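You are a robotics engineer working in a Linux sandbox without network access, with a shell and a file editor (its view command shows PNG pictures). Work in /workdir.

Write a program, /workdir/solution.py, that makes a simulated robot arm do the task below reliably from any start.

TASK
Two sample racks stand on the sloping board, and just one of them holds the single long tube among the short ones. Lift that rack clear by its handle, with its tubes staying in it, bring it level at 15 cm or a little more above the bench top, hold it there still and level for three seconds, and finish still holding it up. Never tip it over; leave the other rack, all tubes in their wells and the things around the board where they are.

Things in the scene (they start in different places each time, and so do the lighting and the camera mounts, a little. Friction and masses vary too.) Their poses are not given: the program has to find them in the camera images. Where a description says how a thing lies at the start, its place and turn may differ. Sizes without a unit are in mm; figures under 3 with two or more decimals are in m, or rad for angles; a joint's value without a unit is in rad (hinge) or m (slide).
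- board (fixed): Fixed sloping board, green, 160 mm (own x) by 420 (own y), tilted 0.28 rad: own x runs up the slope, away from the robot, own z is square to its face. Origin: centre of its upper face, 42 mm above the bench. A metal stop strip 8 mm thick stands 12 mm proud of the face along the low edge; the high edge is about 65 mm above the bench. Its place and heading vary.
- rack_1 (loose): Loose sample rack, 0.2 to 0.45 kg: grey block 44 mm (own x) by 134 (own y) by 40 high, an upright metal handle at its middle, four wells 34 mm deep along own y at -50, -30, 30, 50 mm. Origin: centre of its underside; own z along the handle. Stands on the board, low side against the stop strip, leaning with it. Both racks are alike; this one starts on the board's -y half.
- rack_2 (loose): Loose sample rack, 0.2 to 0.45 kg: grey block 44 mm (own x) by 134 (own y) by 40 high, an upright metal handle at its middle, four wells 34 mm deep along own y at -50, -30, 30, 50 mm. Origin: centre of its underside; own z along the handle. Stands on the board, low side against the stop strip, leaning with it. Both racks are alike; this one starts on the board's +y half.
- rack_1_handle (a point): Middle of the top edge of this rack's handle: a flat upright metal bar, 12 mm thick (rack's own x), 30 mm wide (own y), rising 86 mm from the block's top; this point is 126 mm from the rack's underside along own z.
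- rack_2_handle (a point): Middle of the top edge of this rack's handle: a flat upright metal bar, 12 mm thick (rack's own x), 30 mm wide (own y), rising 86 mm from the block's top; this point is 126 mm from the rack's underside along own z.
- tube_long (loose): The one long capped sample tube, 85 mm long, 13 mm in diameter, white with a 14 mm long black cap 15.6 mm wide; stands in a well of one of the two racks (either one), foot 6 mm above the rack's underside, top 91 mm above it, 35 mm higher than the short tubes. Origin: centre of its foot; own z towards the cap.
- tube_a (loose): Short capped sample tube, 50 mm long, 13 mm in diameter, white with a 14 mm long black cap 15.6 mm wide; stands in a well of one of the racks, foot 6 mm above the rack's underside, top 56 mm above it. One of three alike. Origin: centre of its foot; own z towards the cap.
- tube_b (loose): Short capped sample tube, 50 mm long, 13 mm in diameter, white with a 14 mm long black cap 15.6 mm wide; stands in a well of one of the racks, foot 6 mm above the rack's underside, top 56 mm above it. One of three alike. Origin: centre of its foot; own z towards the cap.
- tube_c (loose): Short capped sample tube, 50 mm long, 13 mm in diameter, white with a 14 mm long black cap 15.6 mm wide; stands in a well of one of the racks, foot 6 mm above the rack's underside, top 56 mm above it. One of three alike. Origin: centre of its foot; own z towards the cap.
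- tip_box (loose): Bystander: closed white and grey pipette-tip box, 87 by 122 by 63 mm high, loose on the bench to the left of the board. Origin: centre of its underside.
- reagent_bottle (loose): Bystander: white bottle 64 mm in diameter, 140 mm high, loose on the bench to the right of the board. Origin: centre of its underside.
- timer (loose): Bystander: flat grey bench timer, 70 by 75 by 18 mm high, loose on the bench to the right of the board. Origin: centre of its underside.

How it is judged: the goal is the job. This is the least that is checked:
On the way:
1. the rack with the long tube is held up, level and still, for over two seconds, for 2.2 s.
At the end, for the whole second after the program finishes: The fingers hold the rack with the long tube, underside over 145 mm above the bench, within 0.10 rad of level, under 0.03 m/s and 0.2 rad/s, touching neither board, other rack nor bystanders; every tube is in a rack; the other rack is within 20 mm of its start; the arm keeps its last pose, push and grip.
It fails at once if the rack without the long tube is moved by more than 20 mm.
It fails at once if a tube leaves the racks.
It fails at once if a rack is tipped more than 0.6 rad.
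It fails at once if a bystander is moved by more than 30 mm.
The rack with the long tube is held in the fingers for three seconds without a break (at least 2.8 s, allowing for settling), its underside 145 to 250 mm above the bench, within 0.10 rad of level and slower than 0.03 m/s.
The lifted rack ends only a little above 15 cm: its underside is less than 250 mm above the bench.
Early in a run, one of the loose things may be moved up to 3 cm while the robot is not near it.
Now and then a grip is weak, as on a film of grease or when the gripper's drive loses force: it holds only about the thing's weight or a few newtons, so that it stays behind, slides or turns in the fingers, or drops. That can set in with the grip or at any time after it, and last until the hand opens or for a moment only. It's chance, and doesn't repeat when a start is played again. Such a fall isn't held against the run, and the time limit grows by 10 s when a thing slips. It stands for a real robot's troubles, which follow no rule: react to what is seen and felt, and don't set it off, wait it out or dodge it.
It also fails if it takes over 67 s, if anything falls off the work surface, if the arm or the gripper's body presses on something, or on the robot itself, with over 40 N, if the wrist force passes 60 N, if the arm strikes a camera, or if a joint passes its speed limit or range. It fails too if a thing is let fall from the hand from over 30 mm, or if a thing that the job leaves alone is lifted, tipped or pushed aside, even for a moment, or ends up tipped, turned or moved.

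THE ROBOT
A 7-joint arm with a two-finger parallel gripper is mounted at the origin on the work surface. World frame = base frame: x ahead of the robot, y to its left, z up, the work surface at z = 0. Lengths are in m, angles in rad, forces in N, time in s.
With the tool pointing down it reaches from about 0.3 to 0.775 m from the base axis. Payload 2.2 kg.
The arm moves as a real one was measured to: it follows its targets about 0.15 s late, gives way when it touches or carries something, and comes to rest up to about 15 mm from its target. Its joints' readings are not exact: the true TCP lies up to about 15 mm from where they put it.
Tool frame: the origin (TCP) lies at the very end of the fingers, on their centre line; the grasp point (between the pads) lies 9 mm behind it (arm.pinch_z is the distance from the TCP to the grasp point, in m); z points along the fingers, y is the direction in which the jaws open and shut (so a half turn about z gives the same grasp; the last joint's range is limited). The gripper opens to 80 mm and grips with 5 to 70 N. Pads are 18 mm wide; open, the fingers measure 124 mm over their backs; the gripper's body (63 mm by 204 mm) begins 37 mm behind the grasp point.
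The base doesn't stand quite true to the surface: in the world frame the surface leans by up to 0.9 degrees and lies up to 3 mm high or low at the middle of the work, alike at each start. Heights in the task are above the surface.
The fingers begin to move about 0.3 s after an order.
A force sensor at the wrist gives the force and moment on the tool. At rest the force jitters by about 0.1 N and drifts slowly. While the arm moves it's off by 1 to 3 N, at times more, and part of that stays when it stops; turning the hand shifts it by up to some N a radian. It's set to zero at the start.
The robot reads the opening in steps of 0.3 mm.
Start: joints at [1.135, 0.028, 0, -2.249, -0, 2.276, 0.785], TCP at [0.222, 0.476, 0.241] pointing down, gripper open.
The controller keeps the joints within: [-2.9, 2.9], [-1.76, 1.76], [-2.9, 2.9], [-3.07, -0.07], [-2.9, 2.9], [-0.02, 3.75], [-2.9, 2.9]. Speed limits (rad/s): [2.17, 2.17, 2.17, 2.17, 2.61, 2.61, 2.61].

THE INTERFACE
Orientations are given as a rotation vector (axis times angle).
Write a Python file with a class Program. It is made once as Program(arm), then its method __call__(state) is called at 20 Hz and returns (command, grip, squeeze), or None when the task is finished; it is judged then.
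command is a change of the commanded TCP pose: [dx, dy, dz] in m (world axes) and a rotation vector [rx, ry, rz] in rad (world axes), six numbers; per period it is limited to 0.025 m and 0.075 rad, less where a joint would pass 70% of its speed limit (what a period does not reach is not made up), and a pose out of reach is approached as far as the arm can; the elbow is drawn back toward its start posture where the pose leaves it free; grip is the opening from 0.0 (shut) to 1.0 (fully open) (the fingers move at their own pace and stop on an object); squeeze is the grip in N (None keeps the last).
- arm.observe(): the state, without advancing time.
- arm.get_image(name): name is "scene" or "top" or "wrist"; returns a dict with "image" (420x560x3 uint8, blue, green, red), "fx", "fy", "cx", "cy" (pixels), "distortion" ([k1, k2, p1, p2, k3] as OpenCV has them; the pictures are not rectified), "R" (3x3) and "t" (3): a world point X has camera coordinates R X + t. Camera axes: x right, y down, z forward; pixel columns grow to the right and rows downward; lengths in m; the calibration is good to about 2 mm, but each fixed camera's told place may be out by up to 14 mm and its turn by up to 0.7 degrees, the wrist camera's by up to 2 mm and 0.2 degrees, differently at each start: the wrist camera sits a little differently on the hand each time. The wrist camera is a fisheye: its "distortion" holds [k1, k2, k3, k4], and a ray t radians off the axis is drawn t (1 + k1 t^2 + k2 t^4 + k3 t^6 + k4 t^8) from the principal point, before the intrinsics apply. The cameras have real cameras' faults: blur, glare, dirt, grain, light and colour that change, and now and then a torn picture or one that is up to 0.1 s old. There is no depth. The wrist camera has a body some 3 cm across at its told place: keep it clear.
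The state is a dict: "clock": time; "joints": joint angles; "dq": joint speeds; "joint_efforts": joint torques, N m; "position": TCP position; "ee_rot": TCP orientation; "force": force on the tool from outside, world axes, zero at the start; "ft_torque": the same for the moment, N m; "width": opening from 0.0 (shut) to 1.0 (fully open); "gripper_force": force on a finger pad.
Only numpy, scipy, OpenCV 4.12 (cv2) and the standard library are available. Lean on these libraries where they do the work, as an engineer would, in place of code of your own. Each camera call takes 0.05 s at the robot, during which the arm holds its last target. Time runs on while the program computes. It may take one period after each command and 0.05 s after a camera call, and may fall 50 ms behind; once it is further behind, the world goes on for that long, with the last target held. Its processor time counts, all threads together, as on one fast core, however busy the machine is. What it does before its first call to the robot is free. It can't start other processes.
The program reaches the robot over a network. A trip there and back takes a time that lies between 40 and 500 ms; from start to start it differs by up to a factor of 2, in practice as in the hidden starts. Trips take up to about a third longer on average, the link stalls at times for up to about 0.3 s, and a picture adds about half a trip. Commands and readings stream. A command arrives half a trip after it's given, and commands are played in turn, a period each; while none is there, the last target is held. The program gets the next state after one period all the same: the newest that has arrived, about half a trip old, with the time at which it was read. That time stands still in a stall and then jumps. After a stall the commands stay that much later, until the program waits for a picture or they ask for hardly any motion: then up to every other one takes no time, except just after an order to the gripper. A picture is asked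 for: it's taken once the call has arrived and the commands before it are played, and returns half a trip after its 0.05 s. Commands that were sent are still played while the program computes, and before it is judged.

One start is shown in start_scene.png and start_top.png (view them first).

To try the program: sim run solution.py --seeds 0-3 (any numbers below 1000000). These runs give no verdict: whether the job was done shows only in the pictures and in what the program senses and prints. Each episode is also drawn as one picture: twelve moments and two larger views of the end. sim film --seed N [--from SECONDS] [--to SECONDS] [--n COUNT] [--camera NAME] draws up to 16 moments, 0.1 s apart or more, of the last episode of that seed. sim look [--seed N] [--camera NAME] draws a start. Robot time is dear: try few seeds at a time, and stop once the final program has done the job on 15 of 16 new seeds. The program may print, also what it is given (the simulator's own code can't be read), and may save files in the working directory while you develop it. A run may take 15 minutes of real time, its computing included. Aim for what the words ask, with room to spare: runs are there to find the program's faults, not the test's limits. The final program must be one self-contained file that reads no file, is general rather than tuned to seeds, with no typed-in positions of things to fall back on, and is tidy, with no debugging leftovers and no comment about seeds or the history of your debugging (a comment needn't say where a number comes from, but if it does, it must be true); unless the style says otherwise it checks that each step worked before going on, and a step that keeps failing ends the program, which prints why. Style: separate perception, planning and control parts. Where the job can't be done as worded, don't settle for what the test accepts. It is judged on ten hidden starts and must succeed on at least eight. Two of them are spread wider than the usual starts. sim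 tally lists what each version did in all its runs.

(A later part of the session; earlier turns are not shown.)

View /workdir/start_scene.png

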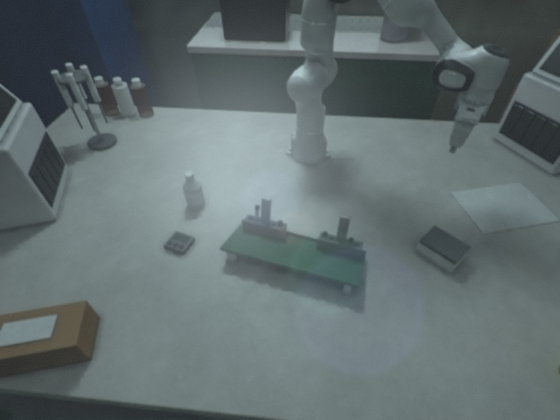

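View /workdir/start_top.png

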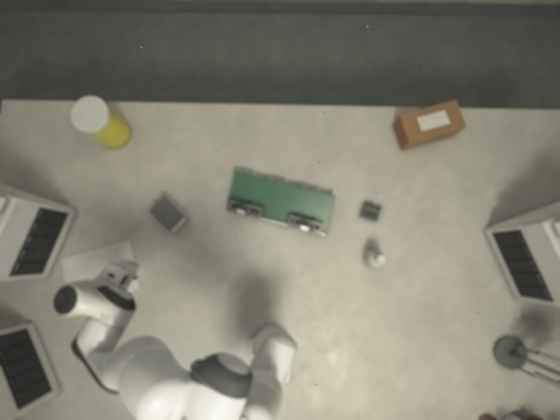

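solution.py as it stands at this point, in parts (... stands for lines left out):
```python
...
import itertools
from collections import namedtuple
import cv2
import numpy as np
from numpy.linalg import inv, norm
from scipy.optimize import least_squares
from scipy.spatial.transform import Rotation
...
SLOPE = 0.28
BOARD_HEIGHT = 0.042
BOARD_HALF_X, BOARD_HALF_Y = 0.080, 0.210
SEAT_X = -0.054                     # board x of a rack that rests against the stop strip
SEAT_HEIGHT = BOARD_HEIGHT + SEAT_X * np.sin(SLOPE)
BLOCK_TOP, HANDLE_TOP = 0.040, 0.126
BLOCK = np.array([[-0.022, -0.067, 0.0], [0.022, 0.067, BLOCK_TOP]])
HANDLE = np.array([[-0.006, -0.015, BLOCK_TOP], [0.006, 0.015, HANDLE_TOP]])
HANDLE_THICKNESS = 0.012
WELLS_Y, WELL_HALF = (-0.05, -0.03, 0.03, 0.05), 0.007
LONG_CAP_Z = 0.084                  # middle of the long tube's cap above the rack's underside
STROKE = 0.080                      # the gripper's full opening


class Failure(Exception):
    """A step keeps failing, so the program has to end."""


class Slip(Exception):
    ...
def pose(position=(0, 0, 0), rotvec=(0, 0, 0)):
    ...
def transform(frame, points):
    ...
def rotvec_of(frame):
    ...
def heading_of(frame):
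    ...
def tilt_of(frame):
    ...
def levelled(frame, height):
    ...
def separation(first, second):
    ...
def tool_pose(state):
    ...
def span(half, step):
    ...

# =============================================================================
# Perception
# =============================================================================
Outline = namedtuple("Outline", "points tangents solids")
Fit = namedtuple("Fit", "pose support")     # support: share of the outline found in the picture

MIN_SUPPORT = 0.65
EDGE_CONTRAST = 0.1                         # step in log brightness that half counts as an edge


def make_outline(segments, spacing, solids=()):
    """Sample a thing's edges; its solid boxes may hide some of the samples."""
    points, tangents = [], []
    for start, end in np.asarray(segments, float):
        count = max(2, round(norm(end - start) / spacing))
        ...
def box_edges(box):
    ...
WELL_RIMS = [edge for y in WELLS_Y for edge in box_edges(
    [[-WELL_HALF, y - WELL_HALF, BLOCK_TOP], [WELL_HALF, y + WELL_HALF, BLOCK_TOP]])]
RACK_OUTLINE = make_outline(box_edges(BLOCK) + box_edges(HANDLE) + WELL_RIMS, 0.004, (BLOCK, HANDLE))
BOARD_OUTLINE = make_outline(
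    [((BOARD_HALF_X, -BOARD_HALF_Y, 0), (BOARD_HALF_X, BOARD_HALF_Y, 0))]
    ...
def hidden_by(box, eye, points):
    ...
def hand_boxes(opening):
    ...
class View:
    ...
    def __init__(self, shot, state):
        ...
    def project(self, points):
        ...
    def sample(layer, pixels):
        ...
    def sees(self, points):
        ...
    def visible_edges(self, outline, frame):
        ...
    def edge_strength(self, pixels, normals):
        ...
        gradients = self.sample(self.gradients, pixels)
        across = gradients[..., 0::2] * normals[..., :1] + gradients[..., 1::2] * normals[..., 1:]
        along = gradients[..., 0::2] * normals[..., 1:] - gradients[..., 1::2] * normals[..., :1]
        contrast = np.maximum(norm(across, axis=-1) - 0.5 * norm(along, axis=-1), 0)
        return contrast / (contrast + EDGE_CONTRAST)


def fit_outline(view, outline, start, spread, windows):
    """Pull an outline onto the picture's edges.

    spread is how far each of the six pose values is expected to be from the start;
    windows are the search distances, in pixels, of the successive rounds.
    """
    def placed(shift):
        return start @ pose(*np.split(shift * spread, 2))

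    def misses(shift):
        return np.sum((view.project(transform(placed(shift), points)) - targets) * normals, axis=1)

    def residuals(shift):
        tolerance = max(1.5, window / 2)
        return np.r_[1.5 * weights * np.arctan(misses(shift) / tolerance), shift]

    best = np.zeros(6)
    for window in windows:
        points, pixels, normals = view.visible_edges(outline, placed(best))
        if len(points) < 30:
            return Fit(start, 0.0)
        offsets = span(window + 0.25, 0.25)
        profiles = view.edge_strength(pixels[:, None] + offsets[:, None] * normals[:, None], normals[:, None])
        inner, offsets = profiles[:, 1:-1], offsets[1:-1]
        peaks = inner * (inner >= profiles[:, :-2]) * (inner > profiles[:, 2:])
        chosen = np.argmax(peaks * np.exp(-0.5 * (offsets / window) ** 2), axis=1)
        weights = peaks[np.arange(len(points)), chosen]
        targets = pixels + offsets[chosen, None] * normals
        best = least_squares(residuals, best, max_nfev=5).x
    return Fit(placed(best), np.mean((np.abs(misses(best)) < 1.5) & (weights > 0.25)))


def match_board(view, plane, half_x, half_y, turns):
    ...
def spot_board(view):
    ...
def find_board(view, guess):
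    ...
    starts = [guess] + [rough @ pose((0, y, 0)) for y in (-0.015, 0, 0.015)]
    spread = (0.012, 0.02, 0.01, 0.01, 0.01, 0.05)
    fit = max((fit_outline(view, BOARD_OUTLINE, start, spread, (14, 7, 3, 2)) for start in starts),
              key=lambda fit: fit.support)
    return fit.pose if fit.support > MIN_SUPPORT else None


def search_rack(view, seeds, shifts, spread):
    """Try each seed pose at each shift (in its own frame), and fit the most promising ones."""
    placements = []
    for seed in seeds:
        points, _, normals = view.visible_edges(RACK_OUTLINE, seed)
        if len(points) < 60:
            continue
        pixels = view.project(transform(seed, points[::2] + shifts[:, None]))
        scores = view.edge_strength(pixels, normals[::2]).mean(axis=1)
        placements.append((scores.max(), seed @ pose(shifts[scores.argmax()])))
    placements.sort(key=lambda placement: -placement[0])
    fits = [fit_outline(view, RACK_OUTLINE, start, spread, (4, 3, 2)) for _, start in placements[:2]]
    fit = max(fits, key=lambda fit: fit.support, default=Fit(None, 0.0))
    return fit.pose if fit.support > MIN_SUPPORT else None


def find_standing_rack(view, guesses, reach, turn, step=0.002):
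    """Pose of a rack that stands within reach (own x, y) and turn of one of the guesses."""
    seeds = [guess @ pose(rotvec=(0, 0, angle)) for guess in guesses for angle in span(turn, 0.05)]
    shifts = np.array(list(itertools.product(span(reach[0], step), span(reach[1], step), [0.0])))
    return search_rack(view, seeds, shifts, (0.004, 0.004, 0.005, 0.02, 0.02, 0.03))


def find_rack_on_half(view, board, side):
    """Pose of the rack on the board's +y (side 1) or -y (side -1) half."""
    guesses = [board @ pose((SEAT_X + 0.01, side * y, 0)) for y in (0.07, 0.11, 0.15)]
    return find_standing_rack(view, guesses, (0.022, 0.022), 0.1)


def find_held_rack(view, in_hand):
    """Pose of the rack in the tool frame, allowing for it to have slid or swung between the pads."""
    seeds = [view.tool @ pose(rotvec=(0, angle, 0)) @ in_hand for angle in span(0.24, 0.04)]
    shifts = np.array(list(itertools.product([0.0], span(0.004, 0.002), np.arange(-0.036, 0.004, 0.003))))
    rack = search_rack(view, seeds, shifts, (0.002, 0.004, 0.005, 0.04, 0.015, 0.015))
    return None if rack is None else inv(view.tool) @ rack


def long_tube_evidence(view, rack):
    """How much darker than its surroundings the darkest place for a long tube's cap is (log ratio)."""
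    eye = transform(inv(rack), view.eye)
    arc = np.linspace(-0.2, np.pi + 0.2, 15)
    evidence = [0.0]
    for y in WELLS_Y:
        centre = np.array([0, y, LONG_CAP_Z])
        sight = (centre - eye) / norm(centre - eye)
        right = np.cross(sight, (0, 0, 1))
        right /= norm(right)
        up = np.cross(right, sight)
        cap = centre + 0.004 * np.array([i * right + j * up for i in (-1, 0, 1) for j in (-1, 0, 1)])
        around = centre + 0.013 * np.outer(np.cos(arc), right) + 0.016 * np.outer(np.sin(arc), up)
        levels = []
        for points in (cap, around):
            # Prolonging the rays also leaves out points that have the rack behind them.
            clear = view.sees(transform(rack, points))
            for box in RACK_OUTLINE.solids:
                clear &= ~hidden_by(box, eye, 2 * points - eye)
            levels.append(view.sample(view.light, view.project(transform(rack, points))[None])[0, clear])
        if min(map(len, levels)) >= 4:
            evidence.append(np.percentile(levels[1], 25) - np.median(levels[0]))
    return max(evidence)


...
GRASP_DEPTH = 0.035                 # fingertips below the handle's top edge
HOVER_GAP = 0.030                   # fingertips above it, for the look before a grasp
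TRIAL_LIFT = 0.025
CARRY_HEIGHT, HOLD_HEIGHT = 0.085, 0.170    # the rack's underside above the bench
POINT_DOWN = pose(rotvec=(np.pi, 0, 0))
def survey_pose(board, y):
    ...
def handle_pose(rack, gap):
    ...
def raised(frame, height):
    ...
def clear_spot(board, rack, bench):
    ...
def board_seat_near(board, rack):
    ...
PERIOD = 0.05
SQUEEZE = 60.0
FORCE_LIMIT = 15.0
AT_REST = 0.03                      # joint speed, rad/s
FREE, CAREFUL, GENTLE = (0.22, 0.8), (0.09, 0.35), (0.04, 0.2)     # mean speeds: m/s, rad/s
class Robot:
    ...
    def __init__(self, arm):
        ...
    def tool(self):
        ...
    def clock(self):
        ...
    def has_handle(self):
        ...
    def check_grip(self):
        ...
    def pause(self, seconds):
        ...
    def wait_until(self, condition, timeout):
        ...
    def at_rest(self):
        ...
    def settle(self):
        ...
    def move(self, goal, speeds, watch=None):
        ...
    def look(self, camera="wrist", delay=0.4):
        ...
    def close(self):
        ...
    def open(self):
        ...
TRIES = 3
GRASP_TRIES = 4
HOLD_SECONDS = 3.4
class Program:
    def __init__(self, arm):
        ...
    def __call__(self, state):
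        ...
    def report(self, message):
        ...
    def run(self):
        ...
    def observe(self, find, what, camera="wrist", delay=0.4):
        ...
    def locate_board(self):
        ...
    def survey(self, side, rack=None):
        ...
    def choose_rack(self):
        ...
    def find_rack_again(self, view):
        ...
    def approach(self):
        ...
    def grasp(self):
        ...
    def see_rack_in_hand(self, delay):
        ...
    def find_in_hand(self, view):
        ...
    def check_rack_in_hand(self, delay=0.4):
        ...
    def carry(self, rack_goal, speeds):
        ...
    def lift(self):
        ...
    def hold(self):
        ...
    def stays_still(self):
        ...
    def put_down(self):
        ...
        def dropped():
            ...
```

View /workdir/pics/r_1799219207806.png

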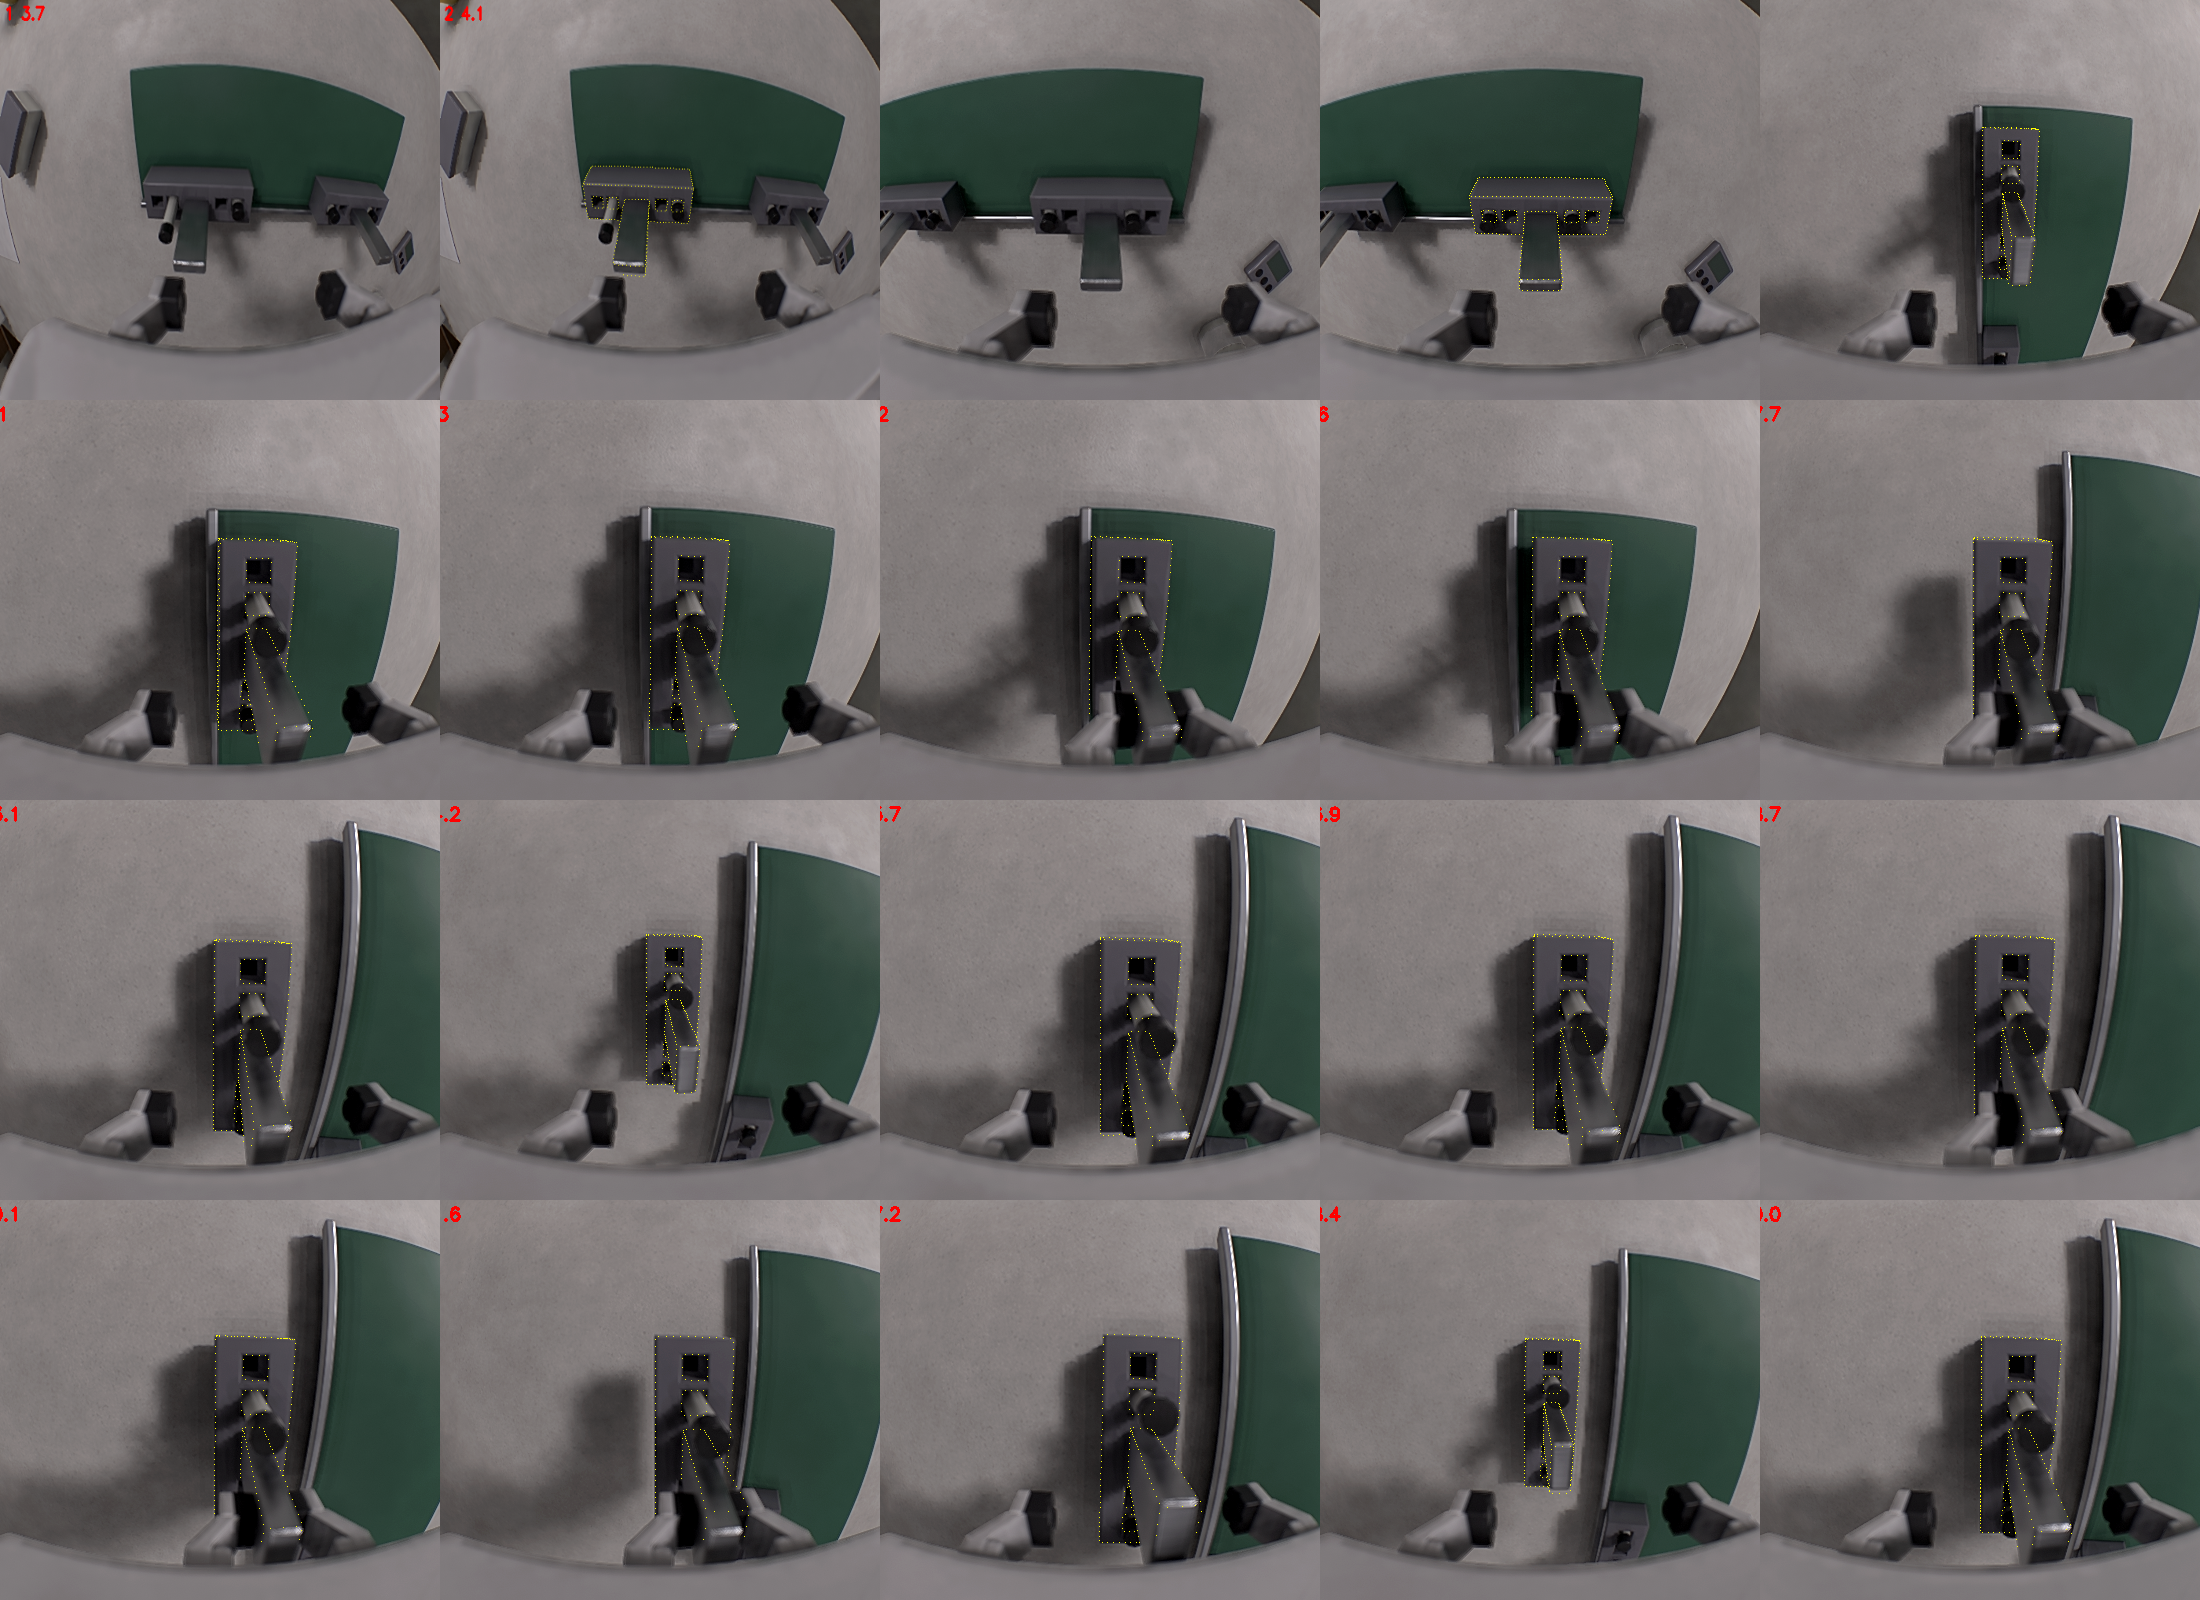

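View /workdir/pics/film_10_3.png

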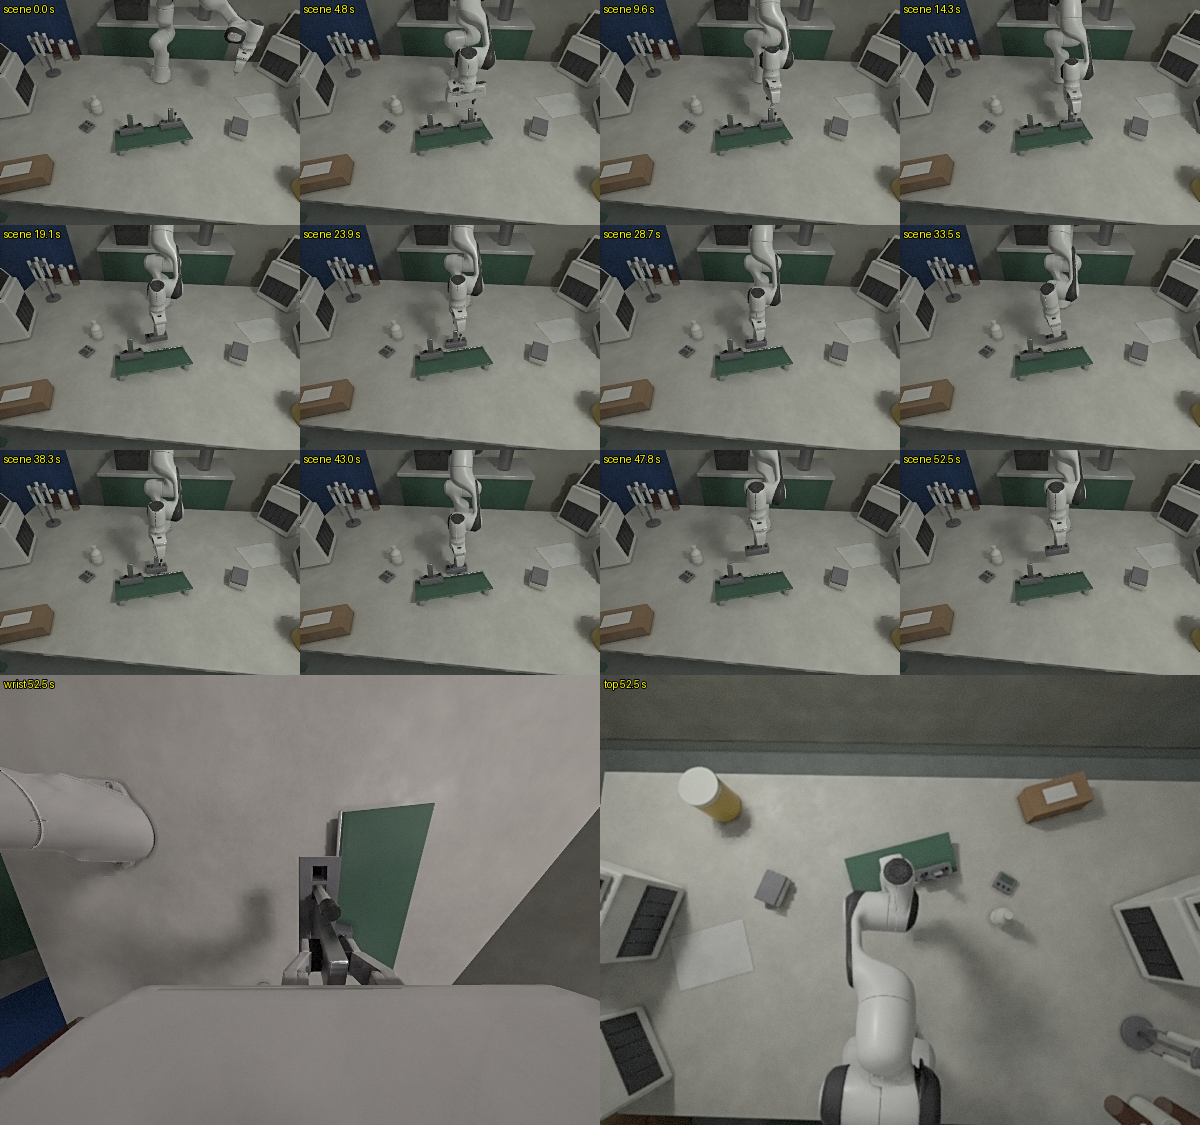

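```bash
cd /workdir; python3 - <<'E'
import pickle,cv2,numpy as np,glob
rows=[]
for f,idx in zip(sorted(glob.glob('data/r_*')),[(5,6,7,8,9),(7,8,9,10,11),(6,7,8,9,10),(7,8,9,10,17)]):
    shots=pickle.load(open(f,'rb'))[0]
    rows.append(np.hstack([cv2.resize(np.clip(shots[i][1]['image'][120:380,230:380]*(140/np.median(shots[i][1]['image'])),0,255).astype(np.uint8),None,fx=1.6,fy=1.6,interpolation=cv2.INTER_CUBIC) for i in idx]))
cv2.imwrite('pics/crop.png',np.vstack([np.hstack(rows[:2]),np.hstack(rows[2:])]))
E
```

View /workdir/pics/crop.png

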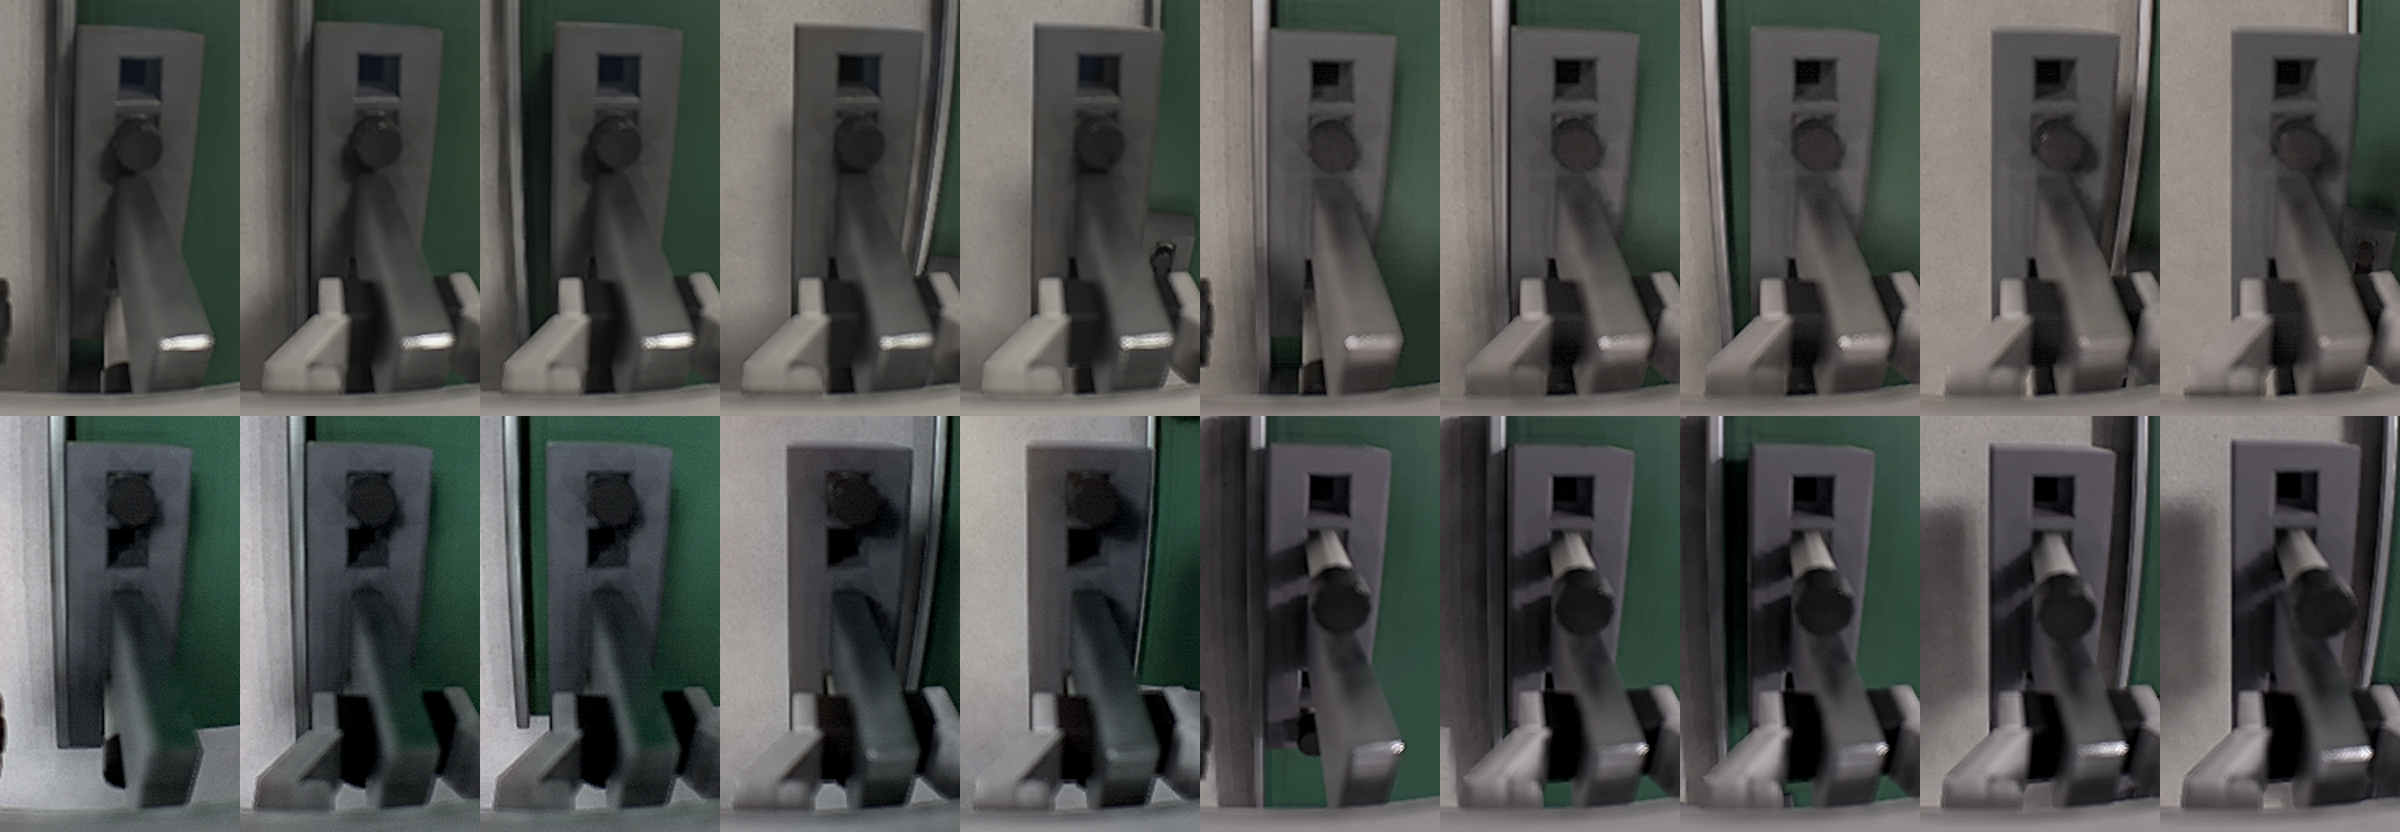

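```bash
cd /workdir; python3 - <<'E'
s=open('solution.py').read()
a=s.index('def search_rack'); b=s.index('def long_tube_evidence')
s=s[:a]+'''def find_rack(view, guesses, reach, turn, step=0.002):
    """Pose of a rack that stands within reach (own x, y) and turn of one of the guesses."""
    shifts = np.array(list(itertools.product(span(reach[0], step), span(reach[1], step), [0.0])))
    placements = []
    for guess, angle in itertools.product(guesses, span(turn, 0.05)):
        turned = guess @ pose(rotvec=(0, 0, angle))
        points, _, normals = view.visible_edges(RACK_OUTLINE, turned)
        if len(points) >= 60:
            pixels = view.project(transform(turned, points[::2] + shifts[:, None]))
            scores = view.edge_strength(pixels, normals[::2]).mean(axis=1)
            placements.append((scores.max(), turned @ pose(shifts[scores.argmax()])))
    placements.sort(key=lambda placement: -placement[0])
    spread = (0.004, 0.004, 0.002, 0.005, 0.005, 0.03)
    fits = [fit_outline(view, RACK_OUTLINE, start, spread, (4, 3, 2)) for _, start in placements[:2]]
    fit = max(fits, key=lambda fit: fit.support, default=Fit(None, 0.0))
    return fit.pose if fit.support > MIN_SUPPORT else None


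def find_rack_on_half(view, board, side):
    """Pose of the rack on the board's +y (side 1) or -y (side -1) half."""
    guesses = [board @ pose((SEAT_X + 0.01, side * y, 0)) for y in (0.07, 0.11, 0.15)]
    return find_rack(view, guesses, (0.022, 0.022), 0.1)


class HeldRack:
    """Follows the rack in the fingers by comparing wrist pictures with the one taken at the grasp.

    Between flat pads the rack can do two things: slide along its handle and swing about the pads.
    """

    def __init__(self, view, rack):
        self.at_grasp = inv(view.tool) @ rack
        self.slide = self.swing = 0.0
        xs, step = span(BLOCK[1, 0] + 0.001, 0.001), 0.001
        across = span(HANDLE[1, 0] - step, step / 2)
        block_top = itertools.product(xs, np.arange(HANDLE[1, 1], BLOCK[1, 1] + 2 * step, step), [BLOCK_TOP])
        handle_top = itertools.product(across, HANDLE[1, 1] - np.arange(0, 0.003, step / 2), [HANDLE_TOP])
        handle_side = itertools.product(across, [HANDLE[1, 1]], HANDLE_TOP - np.arange(step / 2, 0.003, step / 2))
        points = np.array([*block_top, *handle_top, *handle_side])
        points = points[view.sees(transform(rack, points))
                        & ~hidden_by(HANDLE, transform(inv(rack), view.eye), points)]
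        pattern = view.edge_pattern(view.project(transform(rack, points))[None])[0]
        clearest = np.argsort(-np.abs(pattern))[:600]
        self.points, self.pattern = points[clearest], pattern[clearest]

    def in_hand(self, slide=None, swing=None):
        """The rack's pose in the tool frame: the latest, or after the given slide and swing."""
        if slide is None:
            slide, swing = self.slide, self.swing
        pads = pose((0, 0, -PINCH))
        return pads @ pose(rotvec=(0, swing, 0)) @ inv(pads) @ self.at_grasp @ pose((0, 0, -slide))

    def likeness(self, view, slides, swings):
        """The best (correlation, slide, swing) on a grid."""
        slid = self.points - np.outer(slides, (0, 0, 1))[:, None]
        matches = []
        for swing in swings:
            seen = view.edge_pattern(view.project(transform(view.tool @ self.in_hand(0.0, swing), slid)))
            scores = (seen @ self.pattern.conj()).real / (norm(seen, axis=1) * norm(self.pattern) + 1e-6)
            matches.append((scores.max(), slides[scores.argmax()], swing))
        return max(matches)

    def update(self, view):
        """Measure slide and swing; return the pose in the tool frame, or None if the rack isn't seen."""
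        _, slide, swing = self.likeness(view, np.arange(-0.002, 0.035, 0.002), span(0.3, 0.015))
        score, slide, swing = self.likeness(view, slide + span(0.002, 0.00025), swing + span(0.015, 0.003))
        self.score = score
        if score < MIN_LIKENESS:
            return None
        self.slide, self.swing = slide, swing
        return self.in_hand()


'''+s[b:]
s=s.replace('''

def fit_outline''','''
    def edge_pattern(self, pixels):
        """Edge direction and clarity as complex numbers, the same whichever side is the brighter."""
        gradients = self.sample(self.gradients, pixels)
        gradients = gradients[..., 0::2] + 1j * gradients[..., 1::2]
        return (gradients ** 2).sum(axis=-1) / ((np.abs(gradients) ** 2).sum(axis=-1) + EDGE_CONTRAST ** 2)


def fit_outline''')
s=s.replace("MIN_SUPPORT = 0.65\n","MIN_SUPPORT = 0.65\nMIN_LIKENESS = 0.4\n").replace("STROKE = 0.080 ","PINCH = 0.009                       # from the fingertips back to the middle of the pads\nSTROKE = 0.080 ")
s=s.replace("find_standing_rack","find_rack")
open('solution.py','w').write(s)
E
cat > dev/t3.py <<'E'
import sys,pickle,glob,time; sys.path.insert(0,'.')
from solution import *
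import solution as S
S.MIN_SUPPORT=0
_fo=S.fit_outline; sup=[]
def fo(*a):
    f=_fo(*a); sup.append(f.support); return f
S.fit_outline=fo
np.set_printoptions(precision=4,suppress=True)
rng=np.random.default_rng(0)
for f in sorted(glob.glob('data/r_*'))[:4]:
    shots,log,fits,msgs,board,bench=pickle.load(open(f,'rb')); H=None; print(f)
    for i,(n,im,st) in enumerate(shots):
        fs=[x for x in fits if x[0]==i and x[1]]
        if not fs: continue
        T=max(fs,key=lambda x:x[3])[2]; v=View(im,st)
        if st['width']>0.5 or H is None:
            H=None
            g=levelled(T,bench) if tilt_of(T)<0.14 else levelled(T,bench+SEAT_HEIGHT)@pose(rotvec=(0,-SLOPE,0))
            sup.clear(); R=find_rack(v,[g],(0.014,0.014),0.05); s=max(sup); fal=[]
            for d in ((0.03,0,0),(-0.03,0,0),(0,0.035,0),(0,-0.035,0)):
                sup.clear(); find_rack(v,[g@pose(d)],(0.014,0.014),0.05); fal.append(max(sup))
            print(i,'stand %.2f'%s,np.round(fal,2),R[:3,3],rotvec_of(inv(g)@R))
            if st['width']<0.5: H=HeldRack(v,R)
        else:
            t=time.time(); H.update(v); print(i,'   held %.2f %.1f %.3f  t%.2f'%(H.score,H.slide*1000,H.swing,time.time()-t))
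E
OMP_NUM_THREADS=1 python3 dev/t3.py
```

```text
data/r_1799219164937.pkl
1 stand 0.94 [0.38 0.48 0.49 0.44] [0.543  0.1323 0.0355] [-0.0061 -0.0054  0.0013]
3 stand 0.96 [0.43 0.38 0.49 0.53] [ 0.5116 -0.0636  0.0344] [-0.0044 -0.0037  0.0012]
4 stand 0.79 [0.34 0.62 0.5  0.56] [0.5471 0.1336 0.0365] [ 0.0014 -0.0127 -0.0015]
5 stand 0.72 [0.32 0.53 0.45 0.55] [0.5468 0.1349 0.0356] [-0.007  -0.0081 -0.0179]
6 stand 0.73 [0.31 0.55 0.61 0.63] [0.5478 0.1352 0.0359] [-0.0054 -0.0062 -0.0038]
7    held 0.98 0.0 0.000  t0.06
8    held 0.91 0.2 0.000  t0.06
9    held 0.90 0.0 -0.003  t0.06
10    held 0.90 0.0 -0.006  t0.06
11    held 0.90 0.0 -0.006  t0.06
12    held 0.90 0.0 -0.003  t0.08
13    held 0.90 0.0 -0.003  t0.07
14    held 0.90 0.0 -0.006  t0.06
15    held 0.90 0.0 -0.006  t0.07
data/r_1799219168315.pkl
2 stand 0.92 [0.56 0.48 0.49 0.49] [0.586  0.0213 0.0371] [-0.0003 -0.0018 -0.0013]
4 stand 0.95 [0.55 0.41 0.49 0.45] [ 0.5179 -0.1702  0.0362] [-0.0034 -0.0019  0.0009]
5 stand 0.86 [0.4  0.52 0.59 0.58] [0.5887 0.0225 0.0397] [-0.002  -0.0014  0.0015]
6 stand 0.78 [0.33 0.5  0.53 0.62] [0.5888 0.0241 0.04  ] [ 0.0055 -0.0093 -0.0006]
7 stand 0.74 [0.31 0.49 0.52 0.59] [0.589  0.0237 0.0397] [ 0.0028 -0.0104  0.003 ]
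8 stand 0.81 [0.35 0.34 0.49 0.61] [0.5888 0.024  0.0417] [0.0006 0.0029 0.0056]
9    held 0.96 0.0 0.000  t0.07
10    held 0.87 0.5 0.003  t0.06
11    held 0.86 0.2 -0.003  t0.06
12    held 0.86 0.0 -0.003  t0.06
13    held 0.86 0.0 -0.003  t0.06
14    held 0.86 0.0 -0.003  t0.06
15    held 0.86 0.0 -0.003  t0.06
16    held 0.86 0.0 -0.003  t0.06
data/r_1799219192704.pkl
2 stand 0.95 [0.57 0.56 0.55 0.51] [0.5926 0.2181 0.0373] [-0.0152 -0.0069  0.0044]
3 stand 0.93 [0.6  0.55 0.54 0.48] [ 0.62   -0.0075  0.0376] [-0.0134 -0.004  -0.0001]
4 stand 0.83 [0.44 0.58 0.5  0.55] [ 0.6213 -0.0057  0.0387] [-0.0063 -0.0056  0.0064]
5 stand 0.72 [0.35 0.51 0.54 0.61] [ 0.6209 -0.0039  0.0387] [-0.0056 -0.001   0.0074]
6 stand 0.68 [0.38 0.44 0.59 0.57] [ 0.6211 -0.0042  0.0393] [ 0.0004 -0.0081  0.0102]
7 stand 0.82 [0.4  0.54 0.49 0.59] [ 0.6236 -0.0045  0.0367] [-0.0055  0.0026  0.0241]
8    held 0.98 0.0 0.000  t0.06
9    held 0.78 0.8 -0.003  t0.06
10    held 0.79 -0.2 0.000  t0.06
11 stand 0.80 [0.54 0.42 0.47 0.58] [0.5213 0.034  0.008 ] [-0.0022 -0.0145 -0.0008]
12 stand 0.92 [0.47 0.57 0.49 0.58] [0.5214 0.0331 0.0072] [-0.004  -0.0096  0.0016]
13 stand 0.81 [0.4  0.43 0.53 0.62] [0.5215 0.034  0.0083] [-0.0045 -0.0135  0.0011]
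14 stand 0.74 [0.34 0.41 0.42 0.58] [0.5214 0.0344 0.0082] [-0.0024 -0.0133  0.0006]
15 stand 0.75 [0.41 0.44 0.53 0.71] [0.5217 0.0337 0.0085] [-0.0004 -0.0059  0.0012]
16    held 0.97 0.2 -0.003  t0.06
17    held 0.95 -0.5 0.000  t0.06
18    held 0.93 -0.2 0.000  t0.06
19    held 0.92 -0.2 0.000  t0.06
20    held 0.93 -0.2 0.000  t0.06
21    held 0.93 -0.2 0.000  t0.06
22    held 0.93 -0.2 0.000  t0.06
23    held 0.93 -0.2 0.000  t0.06
24    held 0.93 0.0 0.000  t0.06
data/r_1799219207806.pkl
2 stand 0.93 [0.46 0.39 0.49 0.46] [0.536  0.0755 0.0361] [-0.0062  0.0014  0.0004]
4 stand 0.94 [0.36 0.37 0.48 0.47] [ 0.5974 -0.1525  0.0386] [-0.0119  0.0018  0.0059]
5 stand 0.86 [0.35 0.57 0.6  0.52] [0.5372 0.0799 0.0364] [-0.0043 -0.011   0.0026]
6 stand 0.72 [0.32 0.53 0.48 0.58] [0.5368 0.0815 0.037 ] [-0.0044 -0.0044  0.0047]
7 stand 0.71 [0.32 0.52 0.43 0.57] [0.5365 0.0817 0.0377] [-0.003  -0.0121  0.0069]
8 stand 0.75 [0.36 0.37 0.54 0.65] [0.5375 0.0819 0.0393] [-0.003  -0.0104  0.0285]
9    held 0.99 0.0 0.000  t0.06
10    held 0.87 -0.5 -0.006  t0.06
11 stand 0.69 [0.4  0.46 0.47 0.51] [ 0.4659 -0.0156  0.0081] [-0.0034 -0.0126  0.001 ]
12 stand 0.74 [0.47 0.48 0.52 0.5 ] [ 0.466  -0.0169  0.0065] [-0.008  -0.0107 -0.004 ]
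13 stand 0.69 [0.41 0.45 0.51 0.58] [ 0.4661 -0.0158  0.0081] [-0.004  -0.0125 -0.0044]
14 stand 0.71 [0.41 0.45 0.51 0.58] [ 0.4658 -0.0156  0.0082] [-0.0053 -0.0107 -0.0005]
15 stand 0.73 [0.4  0.41 0.57 0.64] [ 0.4666 -0.0154  0.0063] [-0.0086 -0.0013  0.0003]
16    held 0.94 0.2 0.000  t0.06
17    held 0.90 -0.2 -0.003  t0.06
18 stand 0.70 [0.38 0.53 0.51 0.59] [ 0.4689 -0.0119  0.0077] [-0.0044 -0.0092 -0.0008]
19 stand 0.74 [0.49 0.6  0.54 0.51] [ 0.469  -0.0131  0.0065] [-0.0064 -0.006  -0.0036]
20 stand 0.75 [0.38 0.44 0.51 0.58] [ 0.4694 -0.0118  0.0081] [-0.0039 -0.0104 -0.0002]
21 stand 0.75 [0.39 0.47 0.46 0.52] [ 0.4694 -0.0116  0.0073] [-0.0076 -0.0125 -0.0009]
22 stand 0.74 [0.36 0.47 0.55 0.59] [ 0.4708 -0.0114  0.0061] [-0.0058 -0.0037 -0.0024]
23    held 0.96 0.0 0.000  t0.06
24    held 0.96 0.0 -0.003  t0.06
25    held 0.76 0.0 -0.003  t0.06
26    held 0.76 0.0 -0.003  t0.06
27    held 0.76 -0.2 -0.003  t0.06
28    held 0.76 0.0 -0.003  t0.06
29    held 0.76 0.0 -0.003  t0.06
30    held 0.76 0.0 -0.003  t0.06
31    held 0.76 -0.2 -0.003  t0.06
32    held 0.76 0.0 -0.003  t0.06
```

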